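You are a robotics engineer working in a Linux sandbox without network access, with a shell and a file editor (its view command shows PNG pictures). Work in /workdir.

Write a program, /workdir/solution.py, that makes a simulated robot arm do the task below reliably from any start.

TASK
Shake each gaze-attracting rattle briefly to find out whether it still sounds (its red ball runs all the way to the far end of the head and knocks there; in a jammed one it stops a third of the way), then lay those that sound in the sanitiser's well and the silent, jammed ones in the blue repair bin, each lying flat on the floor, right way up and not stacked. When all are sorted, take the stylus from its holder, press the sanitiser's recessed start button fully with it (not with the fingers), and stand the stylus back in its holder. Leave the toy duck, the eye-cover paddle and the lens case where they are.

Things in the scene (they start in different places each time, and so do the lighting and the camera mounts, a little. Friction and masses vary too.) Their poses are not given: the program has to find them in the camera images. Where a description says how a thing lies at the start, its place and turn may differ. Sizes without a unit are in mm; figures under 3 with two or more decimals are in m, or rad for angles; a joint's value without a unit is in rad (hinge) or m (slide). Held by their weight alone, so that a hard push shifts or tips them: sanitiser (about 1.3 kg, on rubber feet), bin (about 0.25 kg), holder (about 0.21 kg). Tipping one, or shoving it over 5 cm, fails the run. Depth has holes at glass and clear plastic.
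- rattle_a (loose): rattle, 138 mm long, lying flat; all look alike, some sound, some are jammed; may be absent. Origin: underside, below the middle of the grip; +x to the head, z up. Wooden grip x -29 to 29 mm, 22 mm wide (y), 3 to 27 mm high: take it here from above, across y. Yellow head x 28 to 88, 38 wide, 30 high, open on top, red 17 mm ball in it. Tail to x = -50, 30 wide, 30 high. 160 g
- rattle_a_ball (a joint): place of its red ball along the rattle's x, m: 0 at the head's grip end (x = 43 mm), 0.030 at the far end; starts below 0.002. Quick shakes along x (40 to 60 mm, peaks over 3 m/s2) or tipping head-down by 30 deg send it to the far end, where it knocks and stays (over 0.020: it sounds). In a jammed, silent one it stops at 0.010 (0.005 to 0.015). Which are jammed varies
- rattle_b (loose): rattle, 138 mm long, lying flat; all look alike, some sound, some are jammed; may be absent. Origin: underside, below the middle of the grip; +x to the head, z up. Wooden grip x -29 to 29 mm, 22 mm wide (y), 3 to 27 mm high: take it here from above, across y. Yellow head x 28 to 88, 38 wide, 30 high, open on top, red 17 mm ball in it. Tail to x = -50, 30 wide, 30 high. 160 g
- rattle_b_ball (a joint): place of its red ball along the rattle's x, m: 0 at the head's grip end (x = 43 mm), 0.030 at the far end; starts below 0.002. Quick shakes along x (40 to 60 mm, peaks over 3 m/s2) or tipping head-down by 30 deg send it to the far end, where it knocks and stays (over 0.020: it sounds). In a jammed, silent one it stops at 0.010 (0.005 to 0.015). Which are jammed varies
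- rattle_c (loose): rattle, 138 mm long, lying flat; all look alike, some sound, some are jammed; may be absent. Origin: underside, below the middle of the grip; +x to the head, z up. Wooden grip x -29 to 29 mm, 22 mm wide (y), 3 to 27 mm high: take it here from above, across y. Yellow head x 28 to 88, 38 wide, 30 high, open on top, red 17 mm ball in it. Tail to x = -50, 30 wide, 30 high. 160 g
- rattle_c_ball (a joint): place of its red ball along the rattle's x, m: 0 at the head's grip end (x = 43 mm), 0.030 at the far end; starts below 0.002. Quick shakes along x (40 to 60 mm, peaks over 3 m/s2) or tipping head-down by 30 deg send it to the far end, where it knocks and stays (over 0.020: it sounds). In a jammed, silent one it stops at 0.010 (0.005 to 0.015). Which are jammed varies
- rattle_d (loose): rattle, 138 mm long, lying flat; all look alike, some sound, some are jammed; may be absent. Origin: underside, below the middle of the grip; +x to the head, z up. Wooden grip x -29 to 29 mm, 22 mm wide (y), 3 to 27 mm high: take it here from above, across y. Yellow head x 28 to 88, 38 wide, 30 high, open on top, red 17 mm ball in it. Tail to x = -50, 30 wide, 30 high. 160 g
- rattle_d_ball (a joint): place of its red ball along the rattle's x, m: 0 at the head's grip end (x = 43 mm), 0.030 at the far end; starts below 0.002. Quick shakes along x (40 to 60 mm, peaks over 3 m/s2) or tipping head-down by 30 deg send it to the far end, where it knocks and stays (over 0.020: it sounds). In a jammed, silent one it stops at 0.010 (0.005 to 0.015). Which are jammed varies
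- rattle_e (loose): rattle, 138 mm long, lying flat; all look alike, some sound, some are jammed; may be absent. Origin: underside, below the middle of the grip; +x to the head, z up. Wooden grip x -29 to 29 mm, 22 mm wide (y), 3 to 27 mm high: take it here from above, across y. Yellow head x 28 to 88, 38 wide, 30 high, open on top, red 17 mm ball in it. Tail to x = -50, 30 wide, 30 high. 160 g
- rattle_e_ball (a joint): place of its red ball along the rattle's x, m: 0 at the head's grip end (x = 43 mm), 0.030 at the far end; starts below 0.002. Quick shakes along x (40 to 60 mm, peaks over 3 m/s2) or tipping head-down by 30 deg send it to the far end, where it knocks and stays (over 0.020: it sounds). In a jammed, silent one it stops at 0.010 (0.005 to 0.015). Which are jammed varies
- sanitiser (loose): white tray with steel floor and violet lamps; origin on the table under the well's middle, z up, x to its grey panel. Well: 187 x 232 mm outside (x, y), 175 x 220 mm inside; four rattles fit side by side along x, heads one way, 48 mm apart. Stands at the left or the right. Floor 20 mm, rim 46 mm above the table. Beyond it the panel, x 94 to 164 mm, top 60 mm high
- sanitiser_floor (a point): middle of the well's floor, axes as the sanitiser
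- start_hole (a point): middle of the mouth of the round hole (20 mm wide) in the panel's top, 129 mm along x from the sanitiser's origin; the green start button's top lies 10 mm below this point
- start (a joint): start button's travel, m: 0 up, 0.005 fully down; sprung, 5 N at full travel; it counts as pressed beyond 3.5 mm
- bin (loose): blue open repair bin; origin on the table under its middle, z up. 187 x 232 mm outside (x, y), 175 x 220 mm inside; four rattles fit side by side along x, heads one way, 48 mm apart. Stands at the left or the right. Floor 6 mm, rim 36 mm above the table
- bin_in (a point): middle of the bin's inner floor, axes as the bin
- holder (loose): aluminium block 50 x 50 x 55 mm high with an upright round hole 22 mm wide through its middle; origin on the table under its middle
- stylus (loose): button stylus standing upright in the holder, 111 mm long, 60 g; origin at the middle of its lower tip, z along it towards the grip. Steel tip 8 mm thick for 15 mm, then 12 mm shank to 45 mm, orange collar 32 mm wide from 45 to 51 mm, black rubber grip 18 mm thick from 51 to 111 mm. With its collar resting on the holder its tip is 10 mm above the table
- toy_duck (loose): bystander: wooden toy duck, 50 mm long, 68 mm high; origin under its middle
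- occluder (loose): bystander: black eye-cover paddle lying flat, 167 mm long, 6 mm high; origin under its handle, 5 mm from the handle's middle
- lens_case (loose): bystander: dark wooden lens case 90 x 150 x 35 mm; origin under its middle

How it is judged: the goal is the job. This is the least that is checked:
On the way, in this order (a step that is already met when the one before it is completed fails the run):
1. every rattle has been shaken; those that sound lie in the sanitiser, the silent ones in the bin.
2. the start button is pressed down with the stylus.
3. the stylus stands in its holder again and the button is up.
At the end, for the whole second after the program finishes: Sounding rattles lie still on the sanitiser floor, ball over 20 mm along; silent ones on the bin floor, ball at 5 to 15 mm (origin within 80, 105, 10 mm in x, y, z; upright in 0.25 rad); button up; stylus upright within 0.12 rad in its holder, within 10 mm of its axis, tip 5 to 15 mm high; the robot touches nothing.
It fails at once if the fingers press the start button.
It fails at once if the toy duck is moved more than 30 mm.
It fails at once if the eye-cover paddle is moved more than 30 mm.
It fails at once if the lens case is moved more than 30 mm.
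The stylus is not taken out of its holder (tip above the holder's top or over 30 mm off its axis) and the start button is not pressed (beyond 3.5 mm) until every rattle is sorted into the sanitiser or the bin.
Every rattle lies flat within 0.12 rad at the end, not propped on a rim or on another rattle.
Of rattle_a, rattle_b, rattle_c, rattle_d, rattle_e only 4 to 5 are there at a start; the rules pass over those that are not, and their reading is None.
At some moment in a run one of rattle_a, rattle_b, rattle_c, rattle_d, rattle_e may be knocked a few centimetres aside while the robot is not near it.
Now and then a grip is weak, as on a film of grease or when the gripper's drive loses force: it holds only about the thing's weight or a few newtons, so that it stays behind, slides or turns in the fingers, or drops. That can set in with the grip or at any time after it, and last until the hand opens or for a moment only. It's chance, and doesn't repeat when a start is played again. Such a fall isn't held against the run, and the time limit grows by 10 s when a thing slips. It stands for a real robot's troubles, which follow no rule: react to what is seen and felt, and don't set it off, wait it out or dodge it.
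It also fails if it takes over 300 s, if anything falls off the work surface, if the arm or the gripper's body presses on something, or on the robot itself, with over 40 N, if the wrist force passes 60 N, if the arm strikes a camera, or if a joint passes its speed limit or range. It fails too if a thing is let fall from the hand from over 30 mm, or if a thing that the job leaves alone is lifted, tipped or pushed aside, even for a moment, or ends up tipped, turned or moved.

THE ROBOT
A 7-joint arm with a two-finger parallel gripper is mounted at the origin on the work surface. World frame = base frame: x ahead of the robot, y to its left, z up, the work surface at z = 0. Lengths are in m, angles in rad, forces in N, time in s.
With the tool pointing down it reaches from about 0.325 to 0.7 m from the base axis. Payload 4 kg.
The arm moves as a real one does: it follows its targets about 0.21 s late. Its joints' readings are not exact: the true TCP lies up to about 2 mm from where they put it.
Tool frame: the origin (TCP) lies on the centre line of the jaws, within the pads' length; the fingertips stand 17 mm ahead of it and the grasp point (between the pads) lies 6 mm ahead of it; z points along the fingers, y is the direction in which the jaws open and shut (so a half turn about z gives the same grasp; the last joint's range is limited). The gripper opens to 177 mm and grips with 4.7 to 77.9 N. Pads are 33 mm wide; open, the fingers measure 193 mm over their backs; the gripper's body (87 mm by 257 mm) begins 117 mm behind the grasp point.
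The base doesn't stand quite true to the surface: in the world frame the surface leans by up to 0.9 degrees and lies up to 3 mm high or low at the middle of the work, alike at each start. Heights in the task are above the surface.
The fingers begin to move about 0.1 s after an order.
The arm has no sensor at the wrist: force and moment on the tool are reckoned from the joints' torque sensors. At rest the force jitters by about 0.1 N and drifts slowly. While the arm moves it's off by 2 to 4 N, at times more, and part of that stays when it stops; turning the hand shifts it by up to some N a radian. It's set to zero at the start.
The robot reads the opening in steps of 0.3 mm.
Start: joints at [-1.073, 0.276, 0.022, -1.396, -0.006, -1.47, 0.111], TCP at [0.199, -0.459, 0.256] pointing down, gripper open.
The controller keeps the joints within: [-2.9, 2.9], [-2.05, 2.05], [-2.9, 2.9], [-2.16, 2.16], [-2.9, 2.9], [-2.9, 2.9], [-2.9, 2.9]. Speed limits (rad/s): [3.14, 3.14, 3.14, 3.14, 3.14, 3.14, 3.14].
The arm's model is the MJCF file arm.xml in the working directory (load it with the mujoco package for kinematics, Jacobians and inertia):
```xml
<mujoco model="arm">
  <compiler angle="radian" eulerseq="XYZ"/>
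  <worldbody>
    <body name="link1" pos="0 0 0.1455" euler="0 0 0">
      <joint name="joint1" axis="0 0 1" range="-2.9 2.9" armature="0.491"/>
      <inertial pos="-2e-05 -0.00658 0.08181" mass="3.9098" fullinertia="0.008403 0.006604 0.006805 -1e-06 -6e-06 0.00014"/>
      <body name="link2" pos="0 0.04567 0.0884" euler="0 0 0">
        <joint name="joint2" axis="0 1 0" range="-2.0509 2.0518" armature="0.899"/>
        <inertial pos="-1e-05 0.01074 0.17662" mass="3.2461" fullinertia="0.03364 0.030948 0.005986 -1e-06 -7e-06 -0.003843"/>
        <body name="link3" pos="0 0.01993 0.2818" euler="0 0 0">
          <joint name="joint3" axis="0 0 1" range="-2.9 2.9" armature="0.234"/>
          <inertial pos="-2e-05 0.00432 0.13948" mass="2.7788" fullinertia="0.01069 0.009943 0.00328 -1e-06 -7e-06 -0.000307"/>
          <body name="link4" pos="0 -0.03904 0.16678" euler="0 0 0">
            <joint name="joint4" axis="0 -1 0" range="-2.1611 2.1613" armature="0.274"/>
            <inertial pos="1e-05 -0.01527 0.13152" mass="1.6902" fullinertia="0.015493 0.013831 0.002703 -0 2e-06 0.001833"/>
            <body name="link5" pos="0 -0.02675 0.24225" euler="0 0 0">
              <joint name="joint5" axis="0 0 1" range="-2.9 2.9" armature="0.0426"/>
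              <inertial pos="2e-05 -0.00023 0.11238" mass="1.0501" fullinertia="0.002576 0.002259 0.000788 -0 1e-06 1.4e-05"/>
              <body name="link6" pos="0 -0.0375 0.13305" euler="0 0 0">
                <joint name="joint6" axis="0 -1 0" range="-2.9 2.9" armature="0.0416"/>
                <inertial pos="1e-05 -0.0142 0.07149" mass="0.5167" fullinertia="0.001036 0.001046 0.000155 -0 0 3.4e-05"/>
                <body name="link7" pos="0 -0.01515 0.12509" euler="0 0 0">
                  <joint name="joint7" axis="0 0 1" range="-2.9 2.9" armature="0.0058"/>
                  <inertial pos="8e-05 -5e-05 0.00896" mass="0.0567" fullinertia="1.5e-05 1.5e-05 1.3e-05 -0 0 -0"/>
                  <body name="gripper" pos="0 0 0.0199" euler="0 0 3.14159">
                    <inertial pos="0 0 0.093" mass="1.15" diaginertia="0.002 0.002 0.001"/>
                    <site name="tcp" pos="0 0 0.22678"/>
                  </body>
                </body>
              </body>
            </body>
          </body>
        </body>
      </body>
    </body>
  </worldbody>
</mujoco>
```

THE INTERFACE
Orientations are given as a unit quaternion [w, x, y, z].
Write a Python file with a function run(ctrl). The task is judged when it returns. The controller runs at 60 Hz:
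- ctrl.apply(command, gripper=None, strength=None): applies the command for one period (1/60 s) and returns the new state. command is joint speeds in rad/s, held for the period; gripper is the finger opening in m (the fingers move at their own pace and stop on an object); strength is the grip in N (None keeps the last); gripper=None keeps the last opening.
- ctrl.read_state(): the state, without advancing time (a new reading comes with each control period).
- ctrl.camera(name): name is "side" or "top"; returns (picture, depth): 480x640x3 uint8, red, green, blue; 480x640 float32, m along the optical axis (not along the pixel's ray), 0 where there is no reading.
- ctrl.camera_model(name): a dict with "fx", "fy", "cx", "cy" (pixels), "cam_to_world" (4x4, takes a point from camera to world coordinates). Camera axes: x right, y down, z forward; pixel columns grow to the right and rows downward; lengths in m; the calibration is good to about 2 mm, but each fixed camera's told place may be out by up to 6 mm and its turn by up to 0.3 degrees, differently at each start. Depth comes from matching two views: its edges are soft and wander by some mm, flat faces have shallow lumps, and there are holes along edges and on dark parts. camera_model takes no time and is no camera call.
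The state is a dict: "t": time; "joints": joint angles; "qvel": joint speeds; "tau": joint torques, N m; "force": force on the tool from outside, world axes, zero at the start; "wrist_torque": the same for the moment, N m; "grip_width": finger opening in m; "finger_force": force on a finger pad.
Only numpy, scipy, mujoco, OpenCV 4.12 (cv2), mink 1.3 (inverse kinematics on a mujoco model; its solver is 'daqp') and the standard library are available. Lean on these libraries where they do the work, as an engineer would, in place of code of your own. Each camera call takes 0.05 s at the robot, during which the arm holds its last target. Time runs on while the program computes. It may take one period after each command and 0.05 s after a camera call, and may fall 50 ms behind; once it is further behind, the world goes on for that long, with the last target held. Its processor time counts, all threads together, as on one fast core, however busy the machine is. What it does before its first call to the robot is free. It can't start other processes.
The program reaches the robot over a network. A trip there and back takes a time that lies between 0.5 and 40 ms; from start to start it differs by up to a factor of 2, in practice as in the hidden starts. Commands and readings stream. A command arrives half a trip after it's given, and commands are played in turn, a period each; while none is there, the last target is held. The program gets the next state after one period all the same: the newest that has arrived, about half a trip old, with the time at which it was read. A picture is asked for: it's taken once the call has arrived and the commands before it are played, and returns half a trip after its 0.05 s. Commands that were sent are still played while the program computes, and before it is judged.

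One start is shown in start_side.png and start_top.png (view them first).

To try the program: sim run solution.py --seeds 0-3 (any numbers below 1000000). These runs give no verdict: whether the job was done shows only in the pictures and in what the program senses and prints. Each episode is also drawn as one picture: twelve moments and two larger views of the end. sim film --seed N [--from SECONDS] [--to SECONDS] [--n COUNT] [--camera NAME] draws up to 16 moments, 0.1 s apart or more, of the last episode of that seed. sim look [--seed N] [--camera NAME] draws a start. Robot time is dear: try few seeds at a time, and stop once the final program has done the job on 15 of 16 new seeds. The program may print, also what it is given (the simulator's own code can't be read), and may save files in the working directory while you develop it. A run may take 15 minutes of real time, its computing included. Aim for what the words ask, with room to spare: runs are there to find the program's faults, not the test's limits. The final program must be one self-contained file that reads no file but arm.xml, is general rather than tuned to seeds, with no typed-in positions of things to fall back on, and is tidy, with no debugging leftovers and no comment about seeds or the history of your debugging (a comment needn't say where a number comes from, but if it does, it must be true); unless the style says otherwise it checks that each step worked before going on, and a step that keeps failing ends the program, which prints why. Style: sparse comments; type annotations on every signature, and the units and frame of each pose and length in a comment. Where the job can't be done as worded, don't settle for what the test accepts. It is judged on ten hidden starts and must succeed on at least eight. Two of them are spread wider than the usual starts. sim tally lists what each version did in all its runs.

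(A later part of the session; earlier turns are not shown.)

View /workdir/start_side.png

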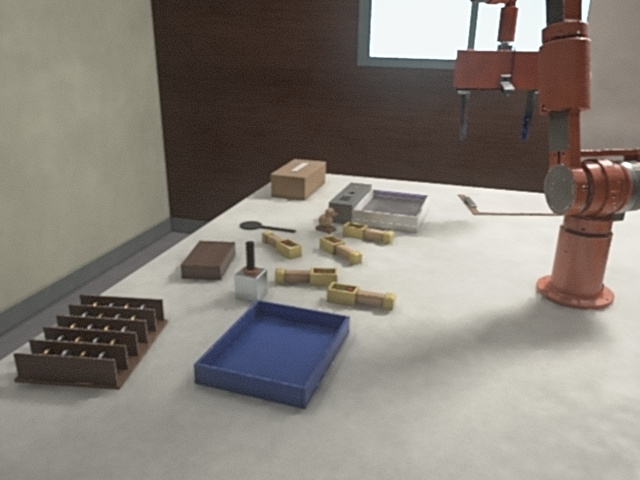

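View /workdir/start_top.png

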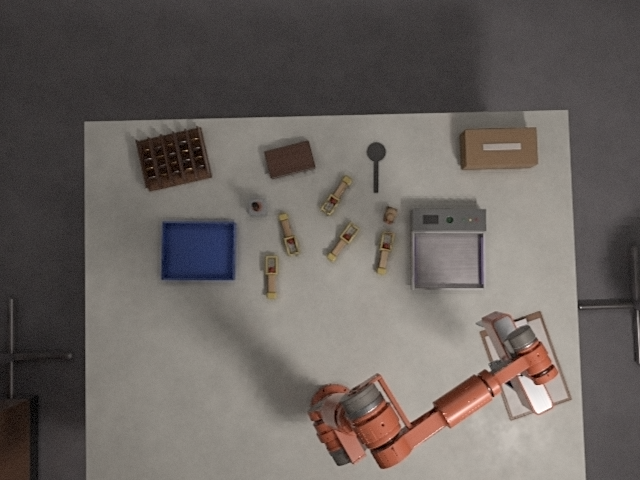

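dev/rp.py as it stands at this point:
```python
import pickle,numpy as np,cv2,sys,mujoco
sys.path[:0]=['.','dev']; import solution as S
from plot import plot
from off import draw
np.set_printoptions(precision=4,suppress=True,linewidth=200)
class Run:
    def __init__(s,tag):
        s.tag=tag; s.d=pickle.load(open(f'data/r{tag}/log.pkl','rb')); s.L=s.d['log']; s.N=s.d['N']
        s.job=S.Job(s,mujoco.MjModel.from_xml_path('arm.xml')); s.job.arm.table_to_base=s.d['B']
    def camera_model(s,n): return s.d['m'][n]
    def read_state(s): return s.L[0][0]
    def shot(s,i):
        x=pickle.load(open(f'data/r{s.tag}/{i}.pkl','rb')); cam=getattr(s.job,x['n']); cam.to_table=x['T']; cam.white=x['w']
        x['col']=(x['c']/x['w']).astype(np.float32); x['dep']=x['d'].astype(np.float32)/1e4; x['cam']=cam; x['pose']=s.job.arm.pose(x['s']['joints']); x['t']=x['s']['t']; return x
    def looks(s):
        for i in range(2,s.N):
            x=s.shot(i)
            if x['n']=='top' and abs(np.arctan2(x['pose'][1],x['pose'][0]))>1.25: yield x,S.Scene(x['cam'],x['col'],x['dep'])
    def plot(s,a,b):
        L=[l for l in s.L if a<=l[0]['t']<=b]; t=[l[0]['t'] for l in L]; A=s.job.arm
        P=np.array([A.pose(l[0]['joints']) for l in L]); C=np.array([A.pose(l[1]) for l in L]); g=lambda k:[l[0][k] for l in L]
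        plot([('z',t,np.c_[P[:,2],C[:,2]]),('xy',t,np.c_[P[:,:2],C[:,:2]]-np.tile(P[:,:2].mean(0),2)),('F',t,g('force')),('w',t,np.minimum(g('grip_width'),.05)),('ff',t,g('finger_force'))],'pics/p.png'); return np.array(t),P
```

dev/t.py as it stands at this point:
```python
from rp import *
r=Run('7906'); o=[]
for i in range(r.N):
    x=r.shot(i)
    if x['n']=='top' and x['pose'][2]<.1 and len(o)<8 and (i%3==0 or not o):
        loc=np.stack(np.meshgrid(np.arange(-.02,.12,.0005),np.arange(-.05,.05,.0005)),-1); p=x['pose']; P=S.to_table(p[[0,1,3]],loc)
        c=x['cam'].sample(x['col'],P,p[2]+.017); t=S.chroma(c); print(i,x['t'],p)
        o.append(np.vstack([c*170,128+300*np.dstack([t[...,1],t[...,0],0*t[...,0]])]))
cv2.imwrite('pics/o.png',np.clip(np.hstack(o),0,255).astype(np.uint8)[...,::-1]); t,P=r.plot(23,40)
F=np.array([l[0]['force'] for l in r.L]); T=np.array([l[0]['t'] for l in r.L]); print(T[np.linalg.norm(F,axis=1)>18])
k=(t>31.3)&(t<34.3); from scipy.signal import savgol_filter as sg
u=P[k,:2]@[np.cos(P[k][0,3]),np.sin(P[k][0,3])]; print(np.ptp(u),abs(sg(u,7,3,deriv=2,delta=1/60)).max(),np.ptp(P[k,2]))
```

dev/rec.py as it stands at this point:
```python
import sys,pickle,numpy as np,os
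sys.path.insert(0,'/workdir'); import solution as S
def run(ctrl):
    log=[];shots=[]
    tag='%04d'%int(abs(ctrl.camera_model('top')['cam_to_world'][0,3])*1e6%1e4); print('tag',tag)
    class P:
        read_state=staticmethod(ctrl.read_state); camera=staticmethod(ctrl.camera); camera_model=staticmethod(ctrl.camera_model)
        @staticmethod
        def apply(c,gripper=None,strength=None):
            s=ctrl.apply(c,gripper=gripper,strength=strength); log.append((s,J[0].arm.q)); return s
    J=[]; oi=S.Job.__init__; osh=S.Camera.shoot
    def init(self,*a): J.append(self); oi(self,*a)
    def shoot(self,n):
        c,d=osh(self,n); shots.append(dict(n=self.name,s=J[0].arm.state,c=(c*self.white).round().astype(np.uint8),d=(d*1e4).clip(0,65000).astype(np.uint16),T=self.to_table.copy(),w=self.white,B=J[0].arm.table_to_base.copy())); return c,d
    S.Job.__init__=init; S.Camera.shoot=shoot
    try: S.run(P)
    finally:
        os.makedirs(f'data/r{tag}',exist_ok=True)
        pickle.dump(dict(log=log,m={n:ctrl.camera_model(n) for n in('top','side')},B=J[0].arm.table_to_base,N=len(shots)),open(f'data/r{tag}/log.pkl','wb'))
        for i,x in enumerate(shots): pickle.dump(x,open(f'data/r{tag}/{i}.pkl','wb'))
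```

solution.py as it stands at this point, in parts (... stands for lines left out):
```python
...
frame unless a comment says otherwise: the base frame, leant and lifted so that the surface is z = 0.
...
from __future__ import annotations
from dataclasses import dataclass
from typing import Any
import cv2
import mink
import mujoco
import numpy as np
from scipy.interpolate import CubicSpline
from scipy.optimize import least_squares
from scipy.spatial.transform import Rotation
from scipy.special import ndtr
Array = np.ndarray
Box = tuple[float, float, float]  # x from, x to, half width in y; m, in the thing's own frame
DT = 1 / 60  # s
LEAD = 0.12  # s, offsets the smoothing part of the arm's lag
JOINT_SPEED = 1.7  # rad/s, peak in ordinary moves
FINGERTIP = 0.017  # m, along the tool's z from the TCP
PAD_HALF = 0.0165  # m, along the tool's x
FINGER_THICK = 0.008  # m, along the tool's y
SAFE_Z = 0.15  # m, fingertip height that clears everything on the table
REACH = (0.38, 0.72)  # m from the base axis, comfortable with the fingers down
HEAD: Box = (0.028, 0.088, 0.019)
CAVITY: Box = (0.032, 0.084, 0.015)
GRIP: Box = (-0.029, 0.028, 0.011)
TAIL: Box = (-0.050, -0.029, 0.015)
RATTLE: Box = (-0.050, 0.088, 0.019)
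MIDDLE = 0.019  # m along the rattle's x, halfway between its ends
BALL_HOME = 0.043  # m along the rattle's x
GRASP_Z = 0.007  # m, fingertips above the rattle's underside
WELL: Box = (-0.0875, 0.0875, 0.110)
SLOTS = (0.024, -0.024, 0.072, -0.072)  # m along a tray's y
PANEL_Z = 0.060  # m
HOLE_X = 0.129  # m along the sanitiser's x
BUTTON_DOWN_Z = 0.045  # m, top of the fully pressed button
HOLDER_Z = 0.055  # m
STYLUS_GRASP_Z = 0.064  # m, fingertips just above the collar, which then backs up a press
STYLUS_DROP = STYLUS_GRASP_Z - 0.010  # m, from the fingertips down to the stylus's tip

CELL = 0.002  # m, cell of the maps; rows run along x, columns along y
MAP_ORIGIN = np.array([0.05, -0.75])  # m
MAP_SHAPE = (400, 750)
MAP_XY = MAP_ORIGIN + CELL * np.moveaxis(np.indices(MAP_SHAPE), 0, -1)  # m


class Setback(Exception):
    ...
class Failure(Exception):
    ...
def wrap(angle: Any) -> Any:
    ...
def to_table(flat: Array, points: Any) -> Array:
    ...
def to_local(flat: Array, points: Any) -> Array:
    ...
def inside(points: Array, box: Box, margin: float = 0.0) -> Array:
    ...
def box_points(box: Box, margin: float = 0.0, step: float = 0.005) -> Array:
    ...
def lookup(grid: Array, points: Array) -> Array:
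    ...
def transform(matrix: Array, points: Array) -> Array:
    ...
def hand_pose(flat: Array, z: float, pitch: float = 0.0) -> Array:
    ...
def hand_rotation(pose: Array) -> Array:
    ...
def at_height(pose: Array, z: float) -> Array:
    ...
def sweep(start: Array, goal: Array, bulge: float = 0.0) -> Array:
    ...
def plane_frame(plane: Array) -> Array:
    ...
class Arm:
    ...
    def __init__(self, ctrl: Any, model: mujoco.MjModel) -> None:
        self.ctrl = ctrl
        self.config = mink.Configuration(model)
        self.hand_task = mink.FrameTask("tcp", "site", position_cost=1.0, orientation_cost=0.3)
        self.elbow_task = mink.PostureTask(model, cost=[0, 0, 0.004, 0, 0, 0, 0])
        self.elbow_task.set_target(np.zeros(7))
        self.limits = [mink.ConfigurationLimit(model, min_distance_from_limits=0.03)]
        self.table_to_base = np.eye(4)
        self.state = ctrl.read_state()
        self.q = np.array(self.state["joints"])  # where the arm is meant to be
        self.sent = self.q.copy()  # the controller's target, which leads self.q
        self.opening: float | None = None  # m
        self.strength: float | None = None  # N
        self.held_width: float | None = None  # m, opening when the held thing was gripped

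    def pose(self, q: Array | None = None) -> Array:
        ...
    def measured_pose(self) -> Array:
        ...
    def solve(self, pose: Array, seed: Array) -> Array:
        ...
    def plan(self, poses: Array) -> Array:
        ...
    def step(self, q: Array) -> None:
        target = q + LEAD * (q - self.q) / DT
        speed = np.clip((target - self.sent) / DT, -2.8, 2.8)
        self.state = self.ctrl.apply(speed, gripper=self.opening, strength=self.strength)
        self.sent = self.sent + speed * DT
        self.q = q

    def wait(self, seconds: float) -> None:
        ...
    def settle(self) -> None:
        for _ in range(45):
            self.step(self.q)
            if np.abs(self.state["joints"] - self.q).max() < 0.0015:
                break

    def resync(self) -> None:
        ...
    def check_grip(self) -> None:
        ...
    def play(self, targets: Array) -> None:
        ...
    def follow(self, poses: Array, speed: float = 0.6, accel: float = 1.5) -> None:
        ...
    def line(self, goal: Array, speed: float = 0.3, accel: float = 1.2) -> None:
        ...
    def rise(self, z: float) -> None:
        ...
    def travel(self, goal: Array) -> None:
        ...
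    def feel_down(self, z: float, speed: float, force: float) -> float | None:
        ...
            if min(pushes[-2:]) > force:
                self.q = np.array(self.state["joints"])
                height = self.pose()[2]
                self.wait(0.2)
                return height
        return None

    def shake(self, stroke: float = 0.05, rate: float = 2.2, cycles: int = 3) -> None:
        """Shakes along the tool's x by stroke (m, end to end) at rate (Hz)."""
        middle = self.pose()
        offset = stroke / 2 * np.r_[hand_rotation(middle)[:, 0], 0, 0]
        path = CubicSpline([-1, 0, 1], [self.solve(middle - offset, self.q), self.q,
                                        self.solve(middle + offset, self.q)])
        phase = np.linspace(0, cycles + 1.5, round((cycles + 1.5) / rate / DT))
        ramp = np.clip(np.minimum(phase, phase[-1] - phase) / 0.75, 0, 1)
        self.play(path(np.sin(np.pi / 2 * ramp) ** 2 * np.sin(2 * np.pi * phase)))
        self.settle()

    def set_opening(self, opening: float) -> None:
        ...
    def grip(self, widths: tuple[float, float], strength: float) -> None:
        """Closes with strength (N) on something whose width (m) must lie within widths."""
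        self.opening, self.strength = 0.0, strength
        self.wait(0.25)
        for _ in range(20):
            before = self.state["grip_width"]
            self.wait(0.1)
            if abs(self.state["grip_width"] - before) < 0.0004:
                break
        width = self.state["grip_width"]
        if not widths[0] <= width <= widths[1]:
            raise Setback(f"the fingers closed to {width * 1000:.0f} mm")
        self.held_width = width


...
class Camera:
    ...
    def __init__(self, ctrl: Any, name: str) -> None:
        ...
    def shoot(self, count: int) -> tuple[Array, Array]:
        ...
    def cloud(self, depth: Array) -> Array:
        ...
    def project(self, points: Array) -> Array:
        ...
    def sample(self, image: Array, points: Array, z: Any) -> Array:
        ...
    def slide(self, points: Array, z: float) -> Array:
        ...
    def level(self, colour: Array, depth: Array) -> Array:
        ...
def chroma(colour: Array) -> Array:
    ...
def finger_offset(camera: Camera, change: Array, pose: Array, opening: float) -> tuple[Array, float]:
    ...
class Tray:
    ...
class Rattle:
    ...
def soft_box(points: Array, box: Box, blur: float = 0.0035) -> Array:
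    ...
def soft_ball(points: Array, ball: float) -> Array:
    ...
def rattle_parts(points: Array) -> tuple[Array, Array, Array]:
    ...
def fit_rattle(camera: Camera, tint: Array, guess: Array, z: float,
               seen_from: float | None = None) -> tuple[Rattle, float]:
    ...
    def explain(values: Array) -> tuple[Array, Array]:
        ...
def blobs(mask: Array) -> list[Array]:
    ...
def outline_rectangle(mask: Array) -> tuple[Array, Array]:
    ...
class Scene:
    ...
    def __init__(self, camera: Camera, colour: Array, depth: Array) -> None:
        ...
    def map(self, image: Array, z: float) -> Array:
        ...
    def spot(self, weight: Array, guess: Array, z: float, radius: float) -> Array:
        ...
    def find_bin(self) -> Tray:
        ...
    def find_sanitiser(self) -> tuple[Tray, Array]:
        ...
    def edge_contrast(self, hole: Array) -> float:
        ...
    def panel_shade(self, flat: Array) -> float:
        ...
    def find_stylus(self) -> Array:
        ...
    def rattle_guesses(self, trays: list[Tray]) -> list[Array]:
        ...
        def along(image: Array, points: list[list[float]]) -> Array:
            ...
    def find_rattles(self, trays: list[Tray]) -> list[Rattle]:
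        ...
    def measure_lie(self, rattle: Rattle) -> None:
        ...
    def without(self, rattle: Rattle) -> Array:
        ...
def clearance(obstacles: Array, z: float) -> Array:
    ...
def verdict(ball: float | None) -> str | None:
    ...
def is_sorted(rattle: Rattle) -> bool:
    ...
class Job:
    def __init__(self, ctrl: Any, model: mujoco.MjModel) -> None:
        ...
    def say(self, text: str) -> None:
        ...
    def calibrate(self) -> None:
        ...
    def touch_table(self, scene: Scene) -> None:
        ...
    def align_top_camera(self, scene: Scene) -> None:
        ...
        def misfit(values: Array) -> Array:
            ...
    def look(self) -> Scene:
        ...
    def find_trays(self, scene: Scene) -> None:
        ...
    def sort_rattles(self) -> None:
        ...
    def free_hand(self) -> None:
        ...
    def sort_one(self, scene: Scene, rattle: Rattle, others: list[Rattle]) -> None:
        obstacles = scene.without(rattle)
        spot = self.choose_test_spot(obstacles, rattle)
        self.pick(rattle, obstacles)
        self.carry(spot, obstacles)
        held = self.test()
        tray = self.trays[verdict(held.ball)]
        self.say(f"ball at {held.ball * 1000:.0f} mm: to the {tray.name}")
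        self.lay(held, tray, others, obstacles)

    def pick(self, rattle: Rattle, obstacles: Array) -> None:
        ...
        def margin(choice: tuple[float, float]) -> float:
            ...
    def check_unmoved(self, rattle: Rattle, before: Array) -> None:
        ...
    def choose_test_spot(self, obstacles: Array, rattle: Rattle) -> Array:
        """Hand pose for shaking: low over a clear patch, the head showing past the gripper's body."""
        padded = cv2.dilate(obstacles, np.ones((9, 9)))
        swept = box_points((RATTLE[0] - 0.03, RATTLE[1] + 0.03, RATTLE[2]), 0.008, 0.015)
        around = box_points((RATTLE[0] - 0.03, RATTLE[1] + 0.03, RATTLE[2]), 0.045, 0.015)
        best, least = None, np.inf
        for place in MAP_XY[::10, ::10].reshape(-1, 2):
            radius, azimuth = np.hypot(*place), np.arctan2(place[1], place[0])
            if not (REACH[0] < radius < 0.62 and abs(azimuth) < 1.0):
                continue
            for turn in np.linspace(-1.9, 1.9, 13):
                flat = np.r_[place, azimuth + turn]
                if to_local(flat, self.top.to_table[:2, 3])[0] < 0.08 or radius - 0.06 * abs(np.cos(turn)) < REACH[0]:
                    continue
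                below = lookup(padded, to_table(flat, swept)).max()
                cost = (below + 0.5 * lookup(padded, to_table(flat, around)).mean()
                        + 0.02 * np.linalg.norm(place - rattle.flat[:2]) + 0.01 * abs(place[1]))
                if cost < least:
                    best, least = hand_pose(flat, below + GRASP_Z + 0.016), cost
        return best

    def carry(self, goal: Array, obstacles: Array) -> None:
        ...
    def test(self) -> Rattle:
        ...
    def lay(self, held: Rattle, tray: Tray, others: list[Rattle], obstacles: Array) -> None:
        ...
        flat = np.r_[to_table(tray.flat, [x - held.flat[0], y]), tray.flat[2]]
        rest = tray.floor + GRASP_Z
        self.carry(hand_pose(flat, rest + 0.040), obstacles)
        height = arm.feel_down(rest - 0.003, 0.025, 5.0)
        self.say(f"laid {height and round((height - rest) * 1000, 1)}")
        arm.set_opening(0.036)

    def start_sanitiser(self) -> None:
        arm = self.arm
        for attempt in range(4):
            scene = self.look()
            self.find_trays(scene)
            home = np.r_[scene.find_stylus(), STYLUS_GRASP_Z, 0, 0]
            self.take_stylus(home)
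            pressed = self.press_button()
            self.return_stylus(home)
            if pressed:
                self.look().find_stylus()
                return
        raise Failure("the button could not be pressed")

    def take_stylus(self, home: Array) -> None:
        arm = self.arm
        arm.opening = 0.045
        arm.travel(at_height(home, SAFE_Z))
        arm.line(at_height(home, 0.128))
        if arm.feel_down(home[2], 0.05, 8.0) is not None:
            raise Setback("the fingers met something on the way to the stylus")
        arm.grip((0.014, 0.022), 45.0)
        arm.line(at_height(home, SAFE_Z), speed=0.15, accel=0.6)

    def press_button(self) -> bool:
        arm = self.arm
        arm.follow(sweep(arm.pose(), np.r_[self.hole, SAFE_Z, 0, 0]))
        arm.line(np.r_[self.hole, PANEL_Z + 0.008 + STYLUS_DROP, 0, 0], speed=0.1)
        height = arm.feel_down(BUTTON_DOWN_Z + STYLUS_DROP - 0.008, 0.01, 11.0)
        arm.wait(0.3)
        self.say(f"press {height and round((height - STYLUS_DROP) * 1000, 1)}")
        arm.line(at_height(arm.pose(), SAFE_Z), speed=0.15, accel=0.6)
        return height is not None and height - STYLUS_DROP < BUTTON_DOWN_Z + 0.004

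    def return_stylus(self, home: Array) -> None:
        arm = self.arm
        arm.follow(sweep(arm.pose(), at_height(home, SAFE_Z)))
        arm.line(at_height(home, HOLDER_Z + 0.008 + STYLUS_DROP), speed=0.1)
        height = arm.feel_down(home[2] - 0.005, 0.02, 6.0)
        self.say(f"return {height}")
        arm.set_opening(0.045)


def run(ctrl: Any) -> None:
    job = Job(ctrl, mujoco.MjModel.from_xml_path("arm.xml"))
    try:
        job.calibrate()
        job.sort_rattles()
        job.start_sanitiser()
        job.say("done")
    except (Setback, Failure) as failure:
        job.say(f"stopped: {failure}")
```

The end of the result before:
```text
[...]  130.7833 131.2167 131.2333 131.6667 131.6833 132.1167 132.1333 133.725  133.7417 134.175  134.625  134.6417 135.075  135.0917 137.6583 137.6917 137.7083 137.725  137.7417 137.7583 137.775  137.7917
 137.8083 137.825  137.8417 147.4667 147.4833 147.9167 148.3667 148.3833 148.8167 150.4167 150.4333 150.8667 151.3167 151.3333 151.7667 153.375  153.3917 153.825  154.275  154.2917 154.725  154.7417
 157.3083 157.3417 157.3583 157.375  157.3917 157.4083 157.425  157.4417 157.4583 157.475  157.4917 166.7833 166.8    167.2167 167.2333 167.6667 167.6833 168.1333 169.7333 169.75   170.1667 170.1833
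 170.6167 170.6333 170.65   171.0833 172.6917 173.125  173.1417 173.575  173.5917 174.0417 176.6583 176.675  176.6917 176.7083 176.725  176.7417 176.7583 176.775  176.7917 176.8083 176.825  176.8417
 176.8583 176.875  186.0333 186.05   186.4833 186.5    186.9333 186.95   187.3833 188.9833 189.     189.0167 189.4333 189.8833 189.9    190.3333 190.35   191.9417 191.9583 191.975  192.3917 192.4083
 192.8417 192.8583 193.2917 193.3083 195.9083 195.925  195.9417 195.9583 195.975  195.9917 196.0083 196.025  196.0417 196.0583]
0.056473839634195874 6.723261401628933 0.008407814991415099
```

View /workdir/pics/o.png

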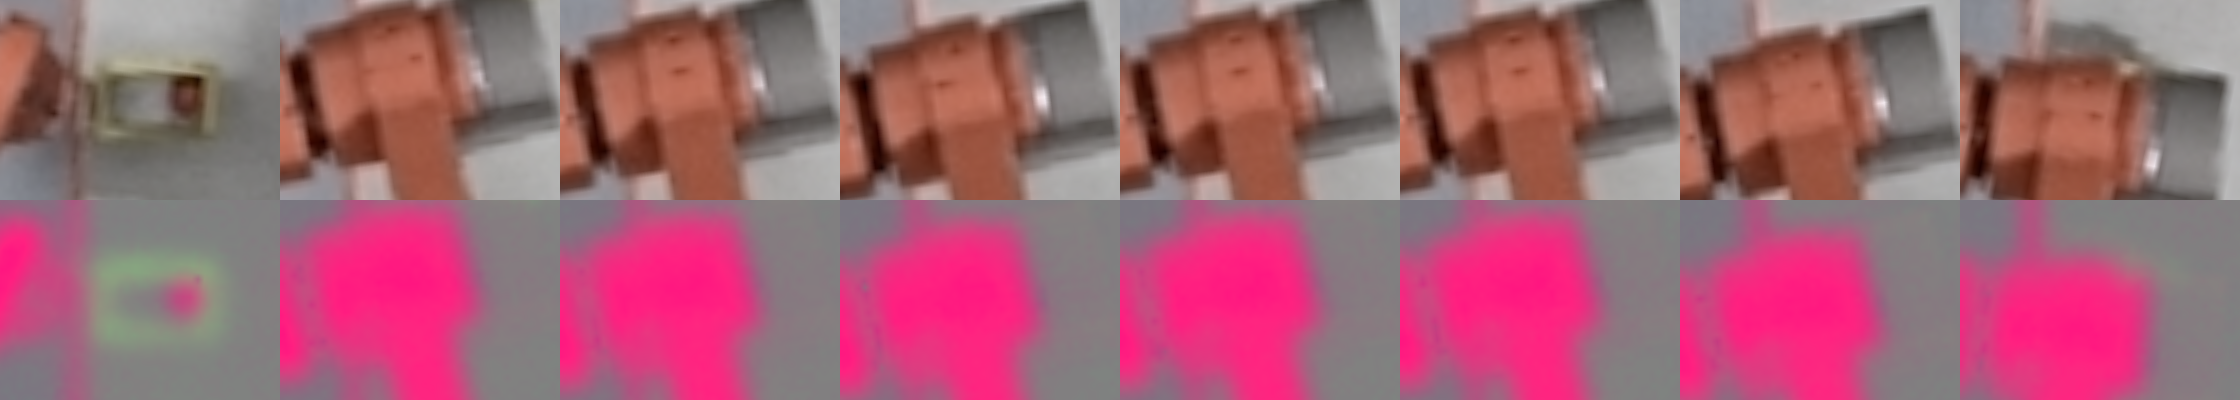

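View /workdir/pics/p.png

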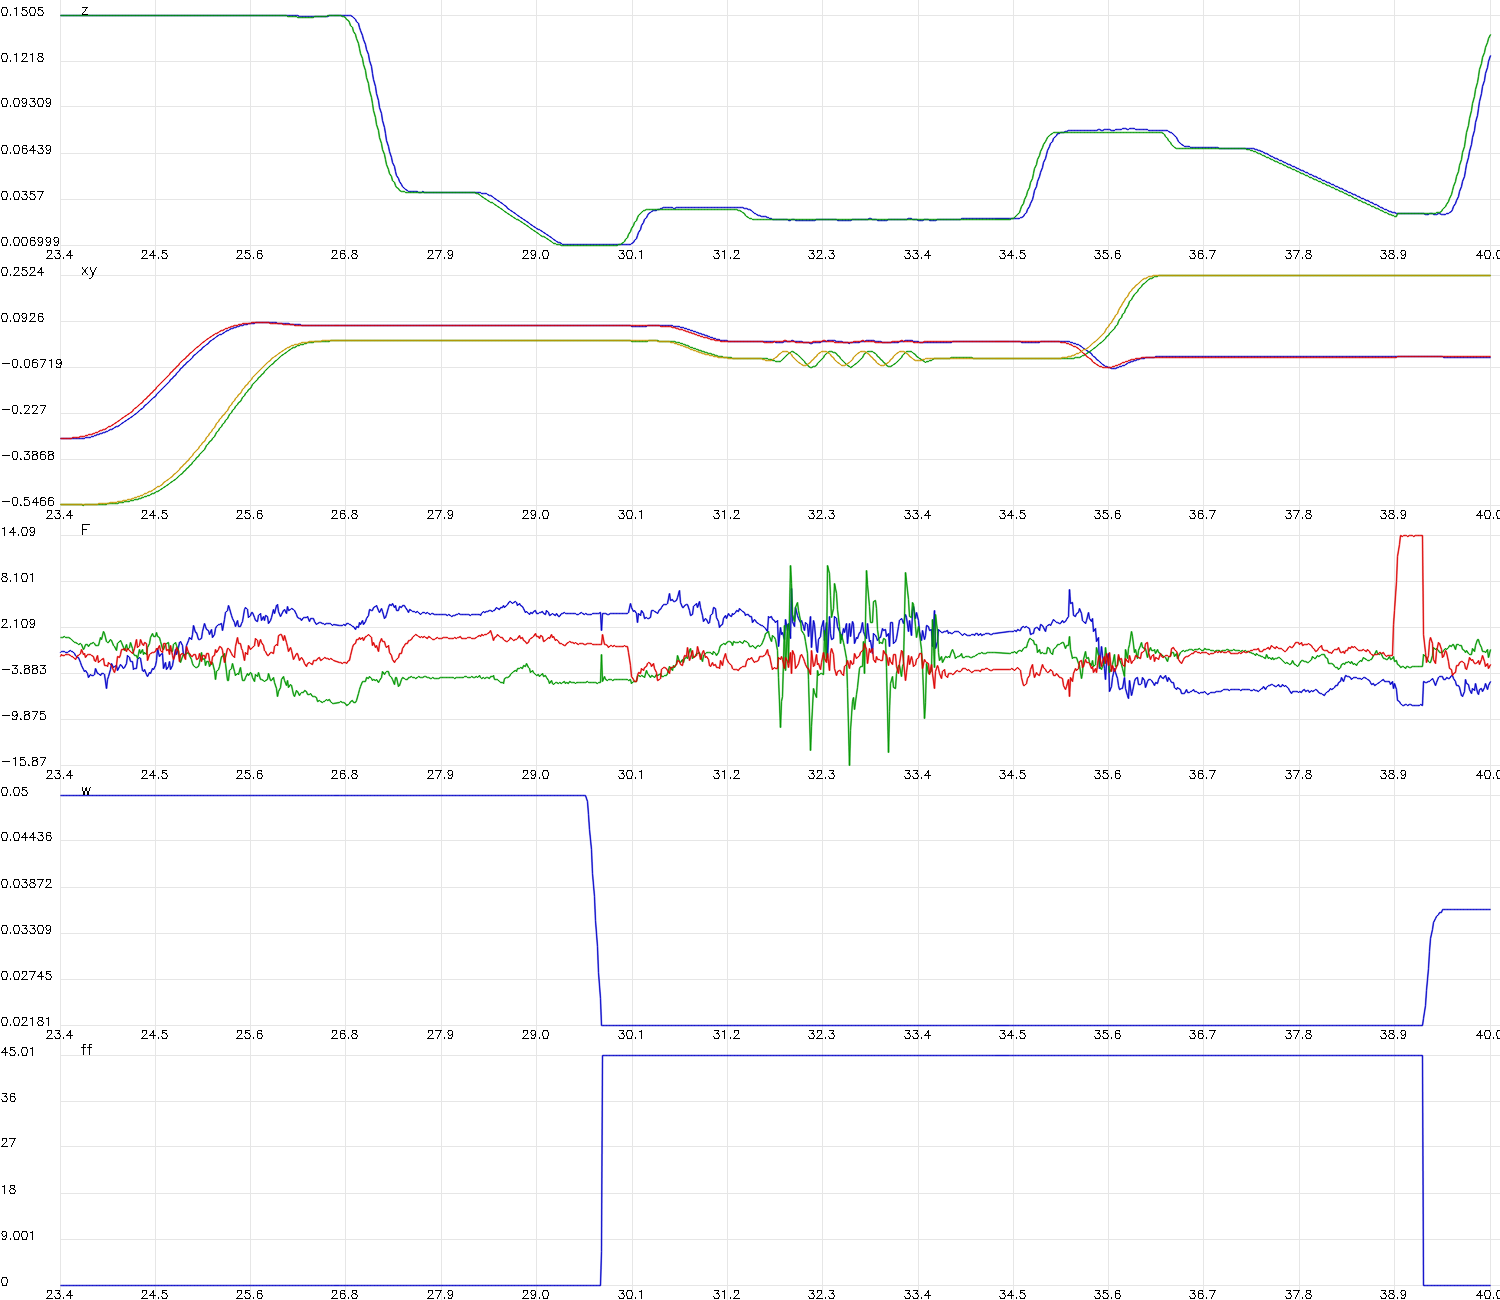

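```bash
cd /workdir; cat > dev/t.py <<'E'
from rp import *
r=Run('7906'); L=[l for l in r.L if l[0]['t']<85]
t=np.array([l[0]['t'] for l in L]); E=np.array([l[0]['joints']-l[1] for l in L]); Q=np.array([l[1] for l in L])
still=np.array([np.ptp(Q[max(i-20,0):i+1],axis=0).max()<1e-9 for i in range(len(Q))])
last=-9
for i in np.where(still[:-1]&~still[1:])[0]: print(round(t[i],1),(E[i]*1e3).round(1))
E
python dev/t.py
```

```text
0.5 [ 0.   0.1 -0.  -0.1  0.   0.  -0. ]
2.3 [-1.4 -3.9 -3.3  3.3 -1.5  1.4  0. ]
9.0 [ 0.5 -0.1  0.6  0.5 -0.2 -1.1  0.3]
10.0 [ 0.4 -0.2 -0.6  0.7 -0.9 -0.8  0.2]
11.6 [-0.3 -0.1 -0.1  0.6 -0.7 -1.8  0.5]
17.2 [-0.2  0.1  0.2  0.5 -1.5 -0.8  0.6]
18.8 [-0.  -0.1  0.8  1.1 -0.6 -1.5  0.2]
19.8 [ 0.1  0.3  0.4  0.9 -1.2 -0.6  0.5]
28.2 [-0.3  0.9 -0.4  0.6 -0.4 -0.8 -3.2]
29.9 [-0.4  0.2 -0.2  0.3 -0.8 -0.6 -6.2]
34.4 [ 0.4 -0.7 -0.2  0.5 -0.5 -0.7 -3.5]
37.1 [ 0.1 -0.2 -0.4  0.6 -1.1 -1.1 -3.4]
39.4 [-0.   1.2  0.1 -0.9  0.2  4.  -0.7]
44.8 [ 0.7  0.8 -0.2  0.6 -0.7  0.3 -3.4]
46.5 [-0.7  0.2 -0.6  0.3 -0.5 -0.6 -3.3]
52.1 [ 1.7 -0.2 -0.2  8.1 -0.6 -0.4 -3.5]
55.0 [ 1.7 -0.2 -0.3  8.2 -0.7 -1.2 -3.3]
58.7 [ 1.7 -0.1 -0.3  8.2 -0.7 -0.6 -3.4]
60.0 [-0.3  0.5 -0.5  5.7 -0.5  0.8 -2.7]
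66.0 [-0.5  0.7 -0.4  8.2 -0.6 -0.9 -3.5]
67.6 [-0.2  0.2 -0.1  8.  -0.5  0.5  3.2]
72.1 [ 1.6 -0.2 -0.2  8.1 -0.6 -0.8 -3.3]
75.1 [ 1.8 -0.2 -0.3  8.1 -0.6 -1.2 -3.3]
78.7 [ 1.8 -0.1 -0.2  8.1 -0.9 -0.8 -3.3]
79.9 [-0.3  1.3 -0.4  4.8  0.1  0.7 -3.6]
```

```bash
cd /workdir; python - <<'E'
s=open('solution.py').read()
def rep(a,b):
    global s
    assert a in s,a
    s=s.replace(a,b)
rep("        target = q + LEAD * (q - self.q) / DT\n","        target = np.clip(q + LEAD * (q - self.q) / DT, -self.bounds, self.bounds)\n")
rep("        self.table_to_base = np.eye(4)\n","        self.bounds = model.jnt_range[:, 1] - 0.01\n        self.table_to_base = np.eye(4)\n")
rep('''        for _ in range(45):
            self.step(self.q)
            if np.abs(self.state["joints"] - self.q).max() < 0.0015:
''','''        goal = self.pose()[:3]
        for _ in range(30):
            self.step(self.q)
            if np.linalg.norm(self.measured_pose()[:3] - goal) < 0.001 and np.abs(self.state["qvel"]).max() < 0.03:
''')
rep("stroke: float = 0.05,","stroke: float = 0.046,")
rep('''        self.held_width = width
''','''        if self.state["finger_force"] < 0.5 * strength:
            raise Setback("the grip is weak")
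        self.held_width = width
''')
rep("abs(azimuth) < 1.0):","-0.8 < azimuth < 1.4):")
rep("np.linspace(-1.9, 1.9, 13):","np.linspace(-2.0, 0.0, 9):  # the wrist's motor overhangs the other side")
rep('''        held = self.test()
''','''        held = self.test()
        self.check_seat()
''')
rep('''    def lay(''','''    def check_seat(self) -> None:
        """Touches the held rattle on the table: one that has slid or turned meets it early."""
        arm = self.arm
        if arm.pose()[2] < GRASP_Z + TEST_GAP + 0.005 and arm.feel_down(GRASP_Z + 0.004, 0.025, 4.0) is not None:
            raise Setback("the rattle has shifted in the fingers")

    def lay(''')
rep("below + GRASP_Z + 0.016)","below + GRASP_Z + TEST_GAP)")
rep("WELL: Box","TEST_GAP = 0.016  # m, under a rattle while it is shaken\nWELL: Box")
rep("CELL = 0.002","STYLUS_CARRY_Z = 0.175  # m, fingertips; clear even if the stylus has slid down\n\nCELL = 0.002")
s=s.replace("stylus's tip\n\nSTYLUS_CARRY_Z","stylus's tip\nSTYLUS_CARRY_Z")
a=s.index('    def start_sanitiser'); b=s.index('def run(')
s=s[:a]+'''    def start_sanitiser(self) -> None:
        pressed, misses = False, 0
        for _ in range(7):
            try:
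                scene = self.look()
                self.find_trays(scene)
                home = np.r_[scene.find_stylus(), STYLUS_GRASP_Z, 0, 0]
                if pressed:
                    return
                self.take_stylus(home)
                pressed = self.press_button(self.hole + SEARCH[max(misses - 1, 0)])
                misses += not pressed
                self.return_stylus(home)
            except Setback as setback:
                self.say(f"setback: {setback}")
                self.free_hand()
        raise Failure("the stylus is not back in its holder" if pressed else "the button could not be pressed")

    def take_stylus(self, home: Array) -> None:
        arm = self.arm
        arm.opening = 0.045
        arm.travel(at_height(home, SAFE_Z))
        arm.line(at_height(home, 0.128))
        if arm.feel_down(home[2], 0.04, 8.0) is not None:
            raise Setback("the fingers met something on the way to the stylus")
        arm.grip((0.014, 0.022), 30.0)
        arm.line(at_height(home, STYLUS_CARRY_Z), speed=0.2, accel=0.6)

    def press_button(self, hole: Array) -> bool:
        """Presses down at hole (m); true if the tip met the hard stop at the button's full depth."""
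        arm = self.arm
        arm.follow(sweep(arm.pose(), np.r_[hole, STYLUS_CARRY_Z, 0, 0]))
        height = (arm.feel_down(PANEL_Z + 0.004 + STYLUS_DROP, 0.04, 8.0)
                  or arm.feel_down(BUTTON_DOWN_Z - 0.008 + STYLUS_DROP, 0.012, 10.0))
        pressed = height is not None and height - STYLUS_DROP < BUTTON_DOWN_Z + 0.003
        self.say(f"press {height and round((height - STYLUS_DROP) * 1000, 1)}")
        self.say("button pressed" if pressed else "the stylus did not reach the button's full depth")
        arm.line(at_height(arm.pose(), STYLUS_CARRY_Z), speed=0.2, accel=0.6)
        return pressed

    def return_stylus(self, home: Array) -> None:
        arm = self.arm
        arm.follow(sweep(arm.pose(), at_height(home, STYLUS_CARRY_Z)))
        for offset in (*SEARCH, SEARCH[0]):
            arm.line(np.r_[home[:2] + offset, arm.pose()[2:]])
            height = arm.feel_down(home[2] + 0.005, 0.04, 7.0) or arm.feel_down(home[2] - 0.005, 0.015, 5.0)
            self.say(f"return {height}")
            if height is None or height - STYLUS_DROP < HOLDER_Z - 0.005:
                break
            arm.rise(height + 0.005)
        arm.set_opening(0.045)


'''+s[b:]
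rep("STYLUS_CARRY_Z = ","SEARCH = 0.006 * np.array([[0, 0], [1, 0], [-1, 0], [0, 1], [0, -1], [2, 0], [-2, 0]])  # m, tries round a hole\nSTYLUS_CARRY_Z = ")
open('solution.py','w').write(s)
s=open('dev/rec.py').read()
s=s.replace("log.append((s,J[0].arm.q)); return s","log.append((s,J[0].arm.q))\n            if s['t']>260: raise RuntimeError('long')\n            return s")
open('dev/rec.py','w').write(s)
E
rm -r data/r7906; time sim run dev/rec.py --seeds 0-3
```

```text
seed 0: ran (116.27 s, 2.67 s of it while the program computed)
  peaks (forces smoothed over 0.04 s; joint_speed as a share of its limit): {'wrist_N': 15.69, 'joint_speed': 0.63}
  printed:
    tag 7906
       5.2 s  table felt +2.3 mm from where it was seen
       9.0 s  fingers at [ 0.42 -0.17  0.16  1.18 -0.8 ] seen [4.2 1. ] mm off, match 0.98
       9.7 s  fingers at [ 0.42 -0.1   0.16  1.33 -0.8 ] seen [ 4.6 -0.1] mm off, match 0.97
      10.8 s  fingers at [ 0.36  0.14  0.16  1.94 -0.8 ] seen [6.6 1. ] mm off, match 0.97
      15.8 s  fingers at [ 0.36  0.14  0.16 -1.2  -0.8 ] seen [3.3 6.7] mm off, match 0.93
      17.0 s  fingers at [ 0.42 -0.1   0.16 -1.81 -0.8 ] seen [5.3 6.9] mm off, match 0.96
      17.8 s  fingers at [ 0.42 -0.17  0.16 -1.96 -0.8 ] seen [5.  5.5] mm off, match 0.97
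      18.8 s  shift [-4.9 -3.5  0.6 -2.9] res [ 0.5  0.2  0.5 -0.7  0.6  0.2 -0.6  0.4 -0.2  0.6 -0.9 -0.7  0.2 -0.9]
      20.8 s  4 rattles seen, 4 to sort
      31.0 s  in hand [-1.4 -0.5  0. ] ball 0.029999219400900945 q 0.93
      32.1 s  ball at 30 mm: to the sanitiser
      36.6 s  laid -0.1
      38.6 s  4 rattles seen, 3 to sort
      48.7 s  in hand [-2.1 -0.3  0. ] ball 0.013219331846620528 q 0.96
      49.8 s  ball at 13 mm: to the bin
      55.4 s  laid 0.1
      57.5 s  4 rattles seen, 2 to sort
      67.2 s  in hand [-1.7 -0.   0. ] ball 0.012791808741047352 q 0.91
      68.2 s  ball at 13 mm: to the bin
      73.5 s  laid 0.2
      75.6 s  4 rattles seen, 1 to sort
      85.6 s  in hand [-2.8 -0.6  0. ] ball 0.011940842467215563 q 0.92
      86.6 s  ball at 12 mm: to the bin
      92.2 s  laid -0.5
      94.3 s  4 rattles seen, 0 to sort
     106.1 s  press 44.6
     106.1 s  button pressed
     112.0 s  return 0.06399680715239603
     114.4 s  done
seed 1: ran (132.47 s, 3.02 s of it while the program computed)
  peaks (forces smoothed over 0.04 s; joint_speed as a share of its limit): {'wrist_N': 17.71, 'joint_speed': 0.65}
  printed:
    tag 0390
       5.1 s  table felt +3.4 mm from where it was seen
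       8.6 s  fingers at [ 0.41 -0.15  0.16  1.21 -0.8 ] seen [-5.  10.9] mm off, match 0.98
      10.2 s  fingers at [ 0.58  0.11  0.16  1.76 -0.8 ] seen [-3.1 11.1] mm off, match 0.96
      11.5 s  fingers at [ 0.37  0.14  0.16  1.94 -0.8 ] seen [-3.2 11.1] mm off, match 0.97
      16.5 s  fingers at [ 0.37  0.14  0.16 -1.21 -0.8 ] seen [-6.9 16.6] mm off, match 0.92
      17.9 s  fingers at [ 0.58  0.11  0.16 -1.38 -0.8 ] seen [-5.8 17.2] mm off, match 0.93
      19.4 s  fingers at [ 0.41 -0.15  0.16 -1.93 -0.8 ] seen [-3.9 16.5] mm off, match 0.97
      20.4 s  shift [  4.6 -13.9  -0.9  -3. ] res [ 0.6 -0.1  1.   0.1  0.5  0.1 -1.1 -0.  -0.5  0.2 -0.5 -0.3 -0.3 -0.9]
      22.5 s  4 rattles seen, 4 to sort
      28.0 s  setback: the thing slipped out of the fingers
      30.6 s  4 rattles seen, 4 to sort
      41.9 s  in hand [ 0.  -0.5  0. ] ball 0.031307702728991 q 0.88
      42.8 s  ball at 31 mm: to the sanitiser
      48.5 s  laid 1.2
      50.4 s  4 rattles seen, 3 to sort
      61.0 s  in hand [ 1.  -0.8  0. ] ball 0.029857786075907774 q 0.93
      62.0 s  ball at 30 mm: to the sanitiser
      67.7 s  laid 1.2
      69.7 s  4 rattles seen, 2 to sort
      81.6 s  in hand [-0.1 -1.   0. ] ball 0.028575772964812875 q 0.93
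      82.5 s  ball at 29 mm: to the sanitiser
      88.2 s  laid 0.4
      90.3 s  4 rattles seen, 1 to sort
     101.9 s  in hand [-2.1 -1.   0. ] ball 0.011948201435263046 q 0.93
     102.8 s  ball at 12 mm: to the bin
     107.5 s  laid -0.6
     109.6 s  4 rattles seen, 0 to sort
     122.0 s  press 45.8
     122.0 s  button pressed
     128.4 s  return 0.06416562172078666
     130.7 s  done
seed 2: ran (158.63 s, 4.28 s of it while the program computed)
  peaks (forces smoothed over 0.04 s; joint_speed as a share of its limit): {'wrist_N': 40.02, 'joint_speed': 0.65}
  printed:
    tag 1817
       5.4 s  table felt +1.3 mm from where it was seen
       9.1 s  fingers at [ 0.31 -0.23  0.16  0.93 -0.8 ] seen [ 7.9 -0.2] mm off, match 0.87
      10.2 s  fingers at [ 0.44 -0.07  0.16  1.41 -0.8 ] seen [ 8.9 -1.4] mm off, match 0.92
      11.4 s  fingers at [ 0.34  0.2   0.16  2.11 -0.8 ] seen [10.9 -1.7] mm off, match 0.96
      16.5 s  fingers at [ 0.34  0.2   0.16 -1.04 -0.8 ] seen [6.5 3.8] mm off, match 0.97
      17.6 s  fingers at [ 0.44 -0.07  0.16 -1.73 -0.8 ] seen [9.  5.1] mm off, match 0.96
      18.7 s  fingers at [ 0.31 -0.23  0.16 -2.21 -0.8 ] seen [9.5 3.6] mm off, match 0.97
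      19.7 s  shift [-8.7 -1.6 -0.3 -2.9] res [ 0.8  0.6  0.6 -0.1  0.7 -0.7 -0.8 -0.2 -0.3  0.7 -1.1 -0.2 -0.1 -0.9]
      21.8 s  4 rattles seen, 4 to sort
      32.2 s  in hand [-6.4  0.7  0. ] ball 0.014571749549010544 q 0.00
      34.9 s  in hand [-18.5   0.6   0. ] ball 0.026394699361887097 q 0.00
      37.6 s  in hand [-6.2  0.9  0. ] ball 0.014634605294339898 q 0.00
      37.6 s  setback: the ball's place stays unclear
      41.0 s  4 rattles seen, 4 to sort
      49.4 s  in hand [-2.3  1.1  0. ] ball 0.012383735745320389 q 0.00
      51.7 s  in hand [-2.7  0.6  0. ] ball 0.012635635335203593 q 0.00
      54.4 s  in hand [-2.6  0.8  0. ] ball 0.012952179529716572 q 0.00
      54.4 s  setback: the ball's place stays unclear
      57.8 s  4 rattles seen, 4 to sort
      65.8 s  in hand [-2.7  1.1  0. ] ball 0.012792866660023128 q 0.00
      68.4 s  in hand [-2.5  0.6  0. ] ball 0.012644356363087141 q 0.00
      71.1 s  in hand [-2.6  0.9  0. ] ball 0.012962917841683116 q 0.00
      71.1 s  setback: the ball's place stays unclear
      74.6 s  4 rattles seen, 4 to sort
      82.6 s  in hand [-2.9  1.1  0. ] ball 0.013075817134974953 q 0.00
      85.2 s  in hand [-2.1  0.7  0. ] ball 0.012368133035638591 q 0.00
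      87.9 s  in hand [-2.5  1.   0. ] ball 0.01302867405589054 q 0.00
      87.9 s  setback: the ball's place stays unclear
      91.4 s  4 rattles seen, 4 to sort
      99.4 s  in hand [-3.   1.2  0. ] ball 0.013021628488880728 q 0.00
     102.0 s  in hand [-2.4  0.7  0. ] ball 0.012644066913818659 q 0.00
     104.7 s  in hand [-2.7  0.9  0. ] ball 0.013139930895071199 q 0.00
     104.7 s  setback: the ball's place stays unclear
     108.2 s  4 rattles seen, 4 to sort
     116.5 s  in hand [-1.6  1.4  0. ] ball 0.011850143889457213 q 0.00
     119.1 s  in hand [-1.5  1.1  0. ] ball 0.011861697867950667 q 0.00
     121.8 s  in hand [-1.6  1.1  0. ] ball 0.012075955921681111 q 0.00
     121.8 s  setback: the ball's place stays unclear
     125.0 s  4 rattles seen, 4 to sort
     133.1 s  in hand [-2.   1.5  0. ] ball 0.012177728917825592 q 0.00
     135.8 s  in hand [-1.3  1.1  0. ] ball 0.011515761363724257 q 0.00
     138.5 s  in hand [-1.8  1.1  0. ] ball 0.012108016044327624 q 0.94
     139.4 s  setback: the rattle has shifted in the fingers
     142.8 s  4 rattles seen, 4 to sort
     150.7 s  in hand [-2.7  1.4  0. ] ball 0.012973842577041325 q 0.00
     153.1 s  in hand [-2.8  0.5  0. ] ball 0.012727589715687826 q 0.00
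     155.8 s  in hand [-2.9  0.9  0. ] ball 0.0133037912091944 q 0.00
     155.8 s  setback: the ball's place stays unclear
     157.2 s  stopped: sorting keeps failing: the ball's place stays unclear
seed 3: ran (157.78 s, 3.41 s of it while the program computed)
  peaks (forces smoothed over 0.04 s; joint_speed as a share of its limit): {'wrist_N': 35.11, 'joint_speed': 0.64}
  printed:
    tag 4847
       5.4 s  table felt -0.8 mm from where it was seen
       9.1 s  fingers at [ 0.4  -0.45  0.16  0.72 -0.8 ] seen [-1.6 -8.8] mm off, match 0.84
      10.6 s  fingers at [ 0.41 -0.05  0.16  1.46 -0.8 ] seen [ 0.1 -8.1] mm off, match 0.97
      11.8 s  fingers at [ 0.5   0.21  0.16  1.96 -0.8 ] seen [ 2.  -7.3] mm off, match 0.96
      16.6 s  fingers at [ 0.5   0.21  0.16 -1.18 -0.8 ] seen [-1.  -1.5] mm off, match 0.97
      17.9 s  fingers at [ 0.41 -0.05  0.16 -1.68 -0.8 ] seen [ 0.3 -2. ] mm off, match 0.98
      19.5 s  fingers at [ 0.4  -0.45  0.16 -2.42 -0.8 ] seen [ 2.9 -4.8] mm off, match 0.92
      20.4 s  shift [-0.4  5.3 -0.7 -3. ] res [ 0.  -1.4  0.1  0.3  0.6  0.8 -0.1  1.  -0.5  0.3 -0.1 -1.4 -0.2 -0.9]
      22.4 s  4 rattles seen, 4 to sort
      31.2 s  in hand [-1.8  0.4  0. ] ball 0.011038383119719756 q 0.00
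      33.6 s  in hand [-2.4  0.2  0. ] ball 0.011645566817738033 q 0.00
      36.2 s  in hand [-2.2  0.2  0. ] ball 0.011650154310445889 q 0.00
      36.2 s  setback: the ball's place stays unclear
      39.6 s  4 rattles seen, 4 to sort
      48.1 s  in hand [-1.6  0.5  0. ] ball 0.011490786174226098 q 0.00
      50.5 s  in hand [-1.9  0.1  0. ] ball 0.011430514874494516 q 0.00
      53.1 s  in hand [-2.   0.5  0. ] ball 0.011958298328832573 q 0.00
      53.1 s  setback: the ball's place stays unclear
      56.5 s  4 rattles seen, 4 to sort
      65.1 s  in hand [-2.5 -0.3  0. ] ball 0.01351888498951145 q 0.00
      67.8 s  in hand [-1.8 -0.5  0. ] ball 0.011729289794300435 q 0.00
      70.5 s  in hand [-2.5 -0.4  0. ] ball 0.013662353806107757 q 0.00
      70.5 s  setback: the ball's place stays unclear
      73.8 s  4 rattles seen, 4 to sort
      82.2 s  in hand [-2.6  0.   0. ] ball 0.012629649765192003 q 0.00
      84.9 s  in hand [-2.6  0.   0. ] ball 0.012206001465875771 q 0.00
      87.4 s  in hand [-2.6  0.2  0. ] ball 0.012259262522179723 q 0.00
      87.4 s  setback: the ball's place stays unclear
      90.8 s  4 rattles seen, 4 to sort
      99.3 s  in hand [-3.   1.2  0. ] ball 0.012245409765518132 q 0.00
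     101.7 s  in hand [-18.4   1.7   0. ] ball 0.02705906711508773 q 0.00
     104.0 s  in hand [-3.6 -0.1  0. ] ball 0.012895145676901188 q 0.00
     104.0 s  setback: the ball's place stays unclear
     107.3 s  4 rattles seen, 4 to sort
     115.8 s  in hand [-1.9  0.4  0. ] ball 0.011503527645884476 q 0.00
     118.2 s  in hand [-2.1  0.3  0. ] ball 0.011325698742953295 q 0.00
     120.8 s  in hand [-1.7  0.3  0. ] ball 0.011291443511470458 q 0.00
     120.8 s  setback: the ball's place stays unclear
     124.2 s  4 rattles seen, 4 to sort
     132.8 s  in hand [-2.8 -0.2  0. ] ball 0.01314773643929742 q 0.00
     135.4 s  in hand [-1.9 -0.3  0. ] ball 0.01181516099340924 q 0.00
     138.1 s  in hand [-3.  -0.2  0. ] ball 0.013647168442864583 q 0.00
     138.1 s  setback: the ball's place stays unclear
     141.5 s  4 rattles seen, 4 to sort
     149.8 s  in hand [-2.8  0.1  0. ] ball 0.012517726206633571 q 0.00
     152.5 s  in hand [-2.8  0.3  0. ] ball 0.01229249089355695 q 0.00
     155.0 s  in hand [-2.2  0.3  0. ] ball 0.011992188161628718 q 0.00
     155.0 s  setback: the ball's place stays unclear
     156.3 s  stopped: sorting keeps failing: the ball's place stays unclear
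seed 0 drawn, picture: /workdir/pics/film_15_0.png
seed 1 drawn, picture: /workdir/pics/film_15_1.png
seed 2 drawn, picture: /workdir/pics/film_15_2.png
seed 3 drawn, picture: /workdir/pics/film_15_3.png
4 run

real	5m34.848s
user	0m0.025s
sys	0m0.029s
```

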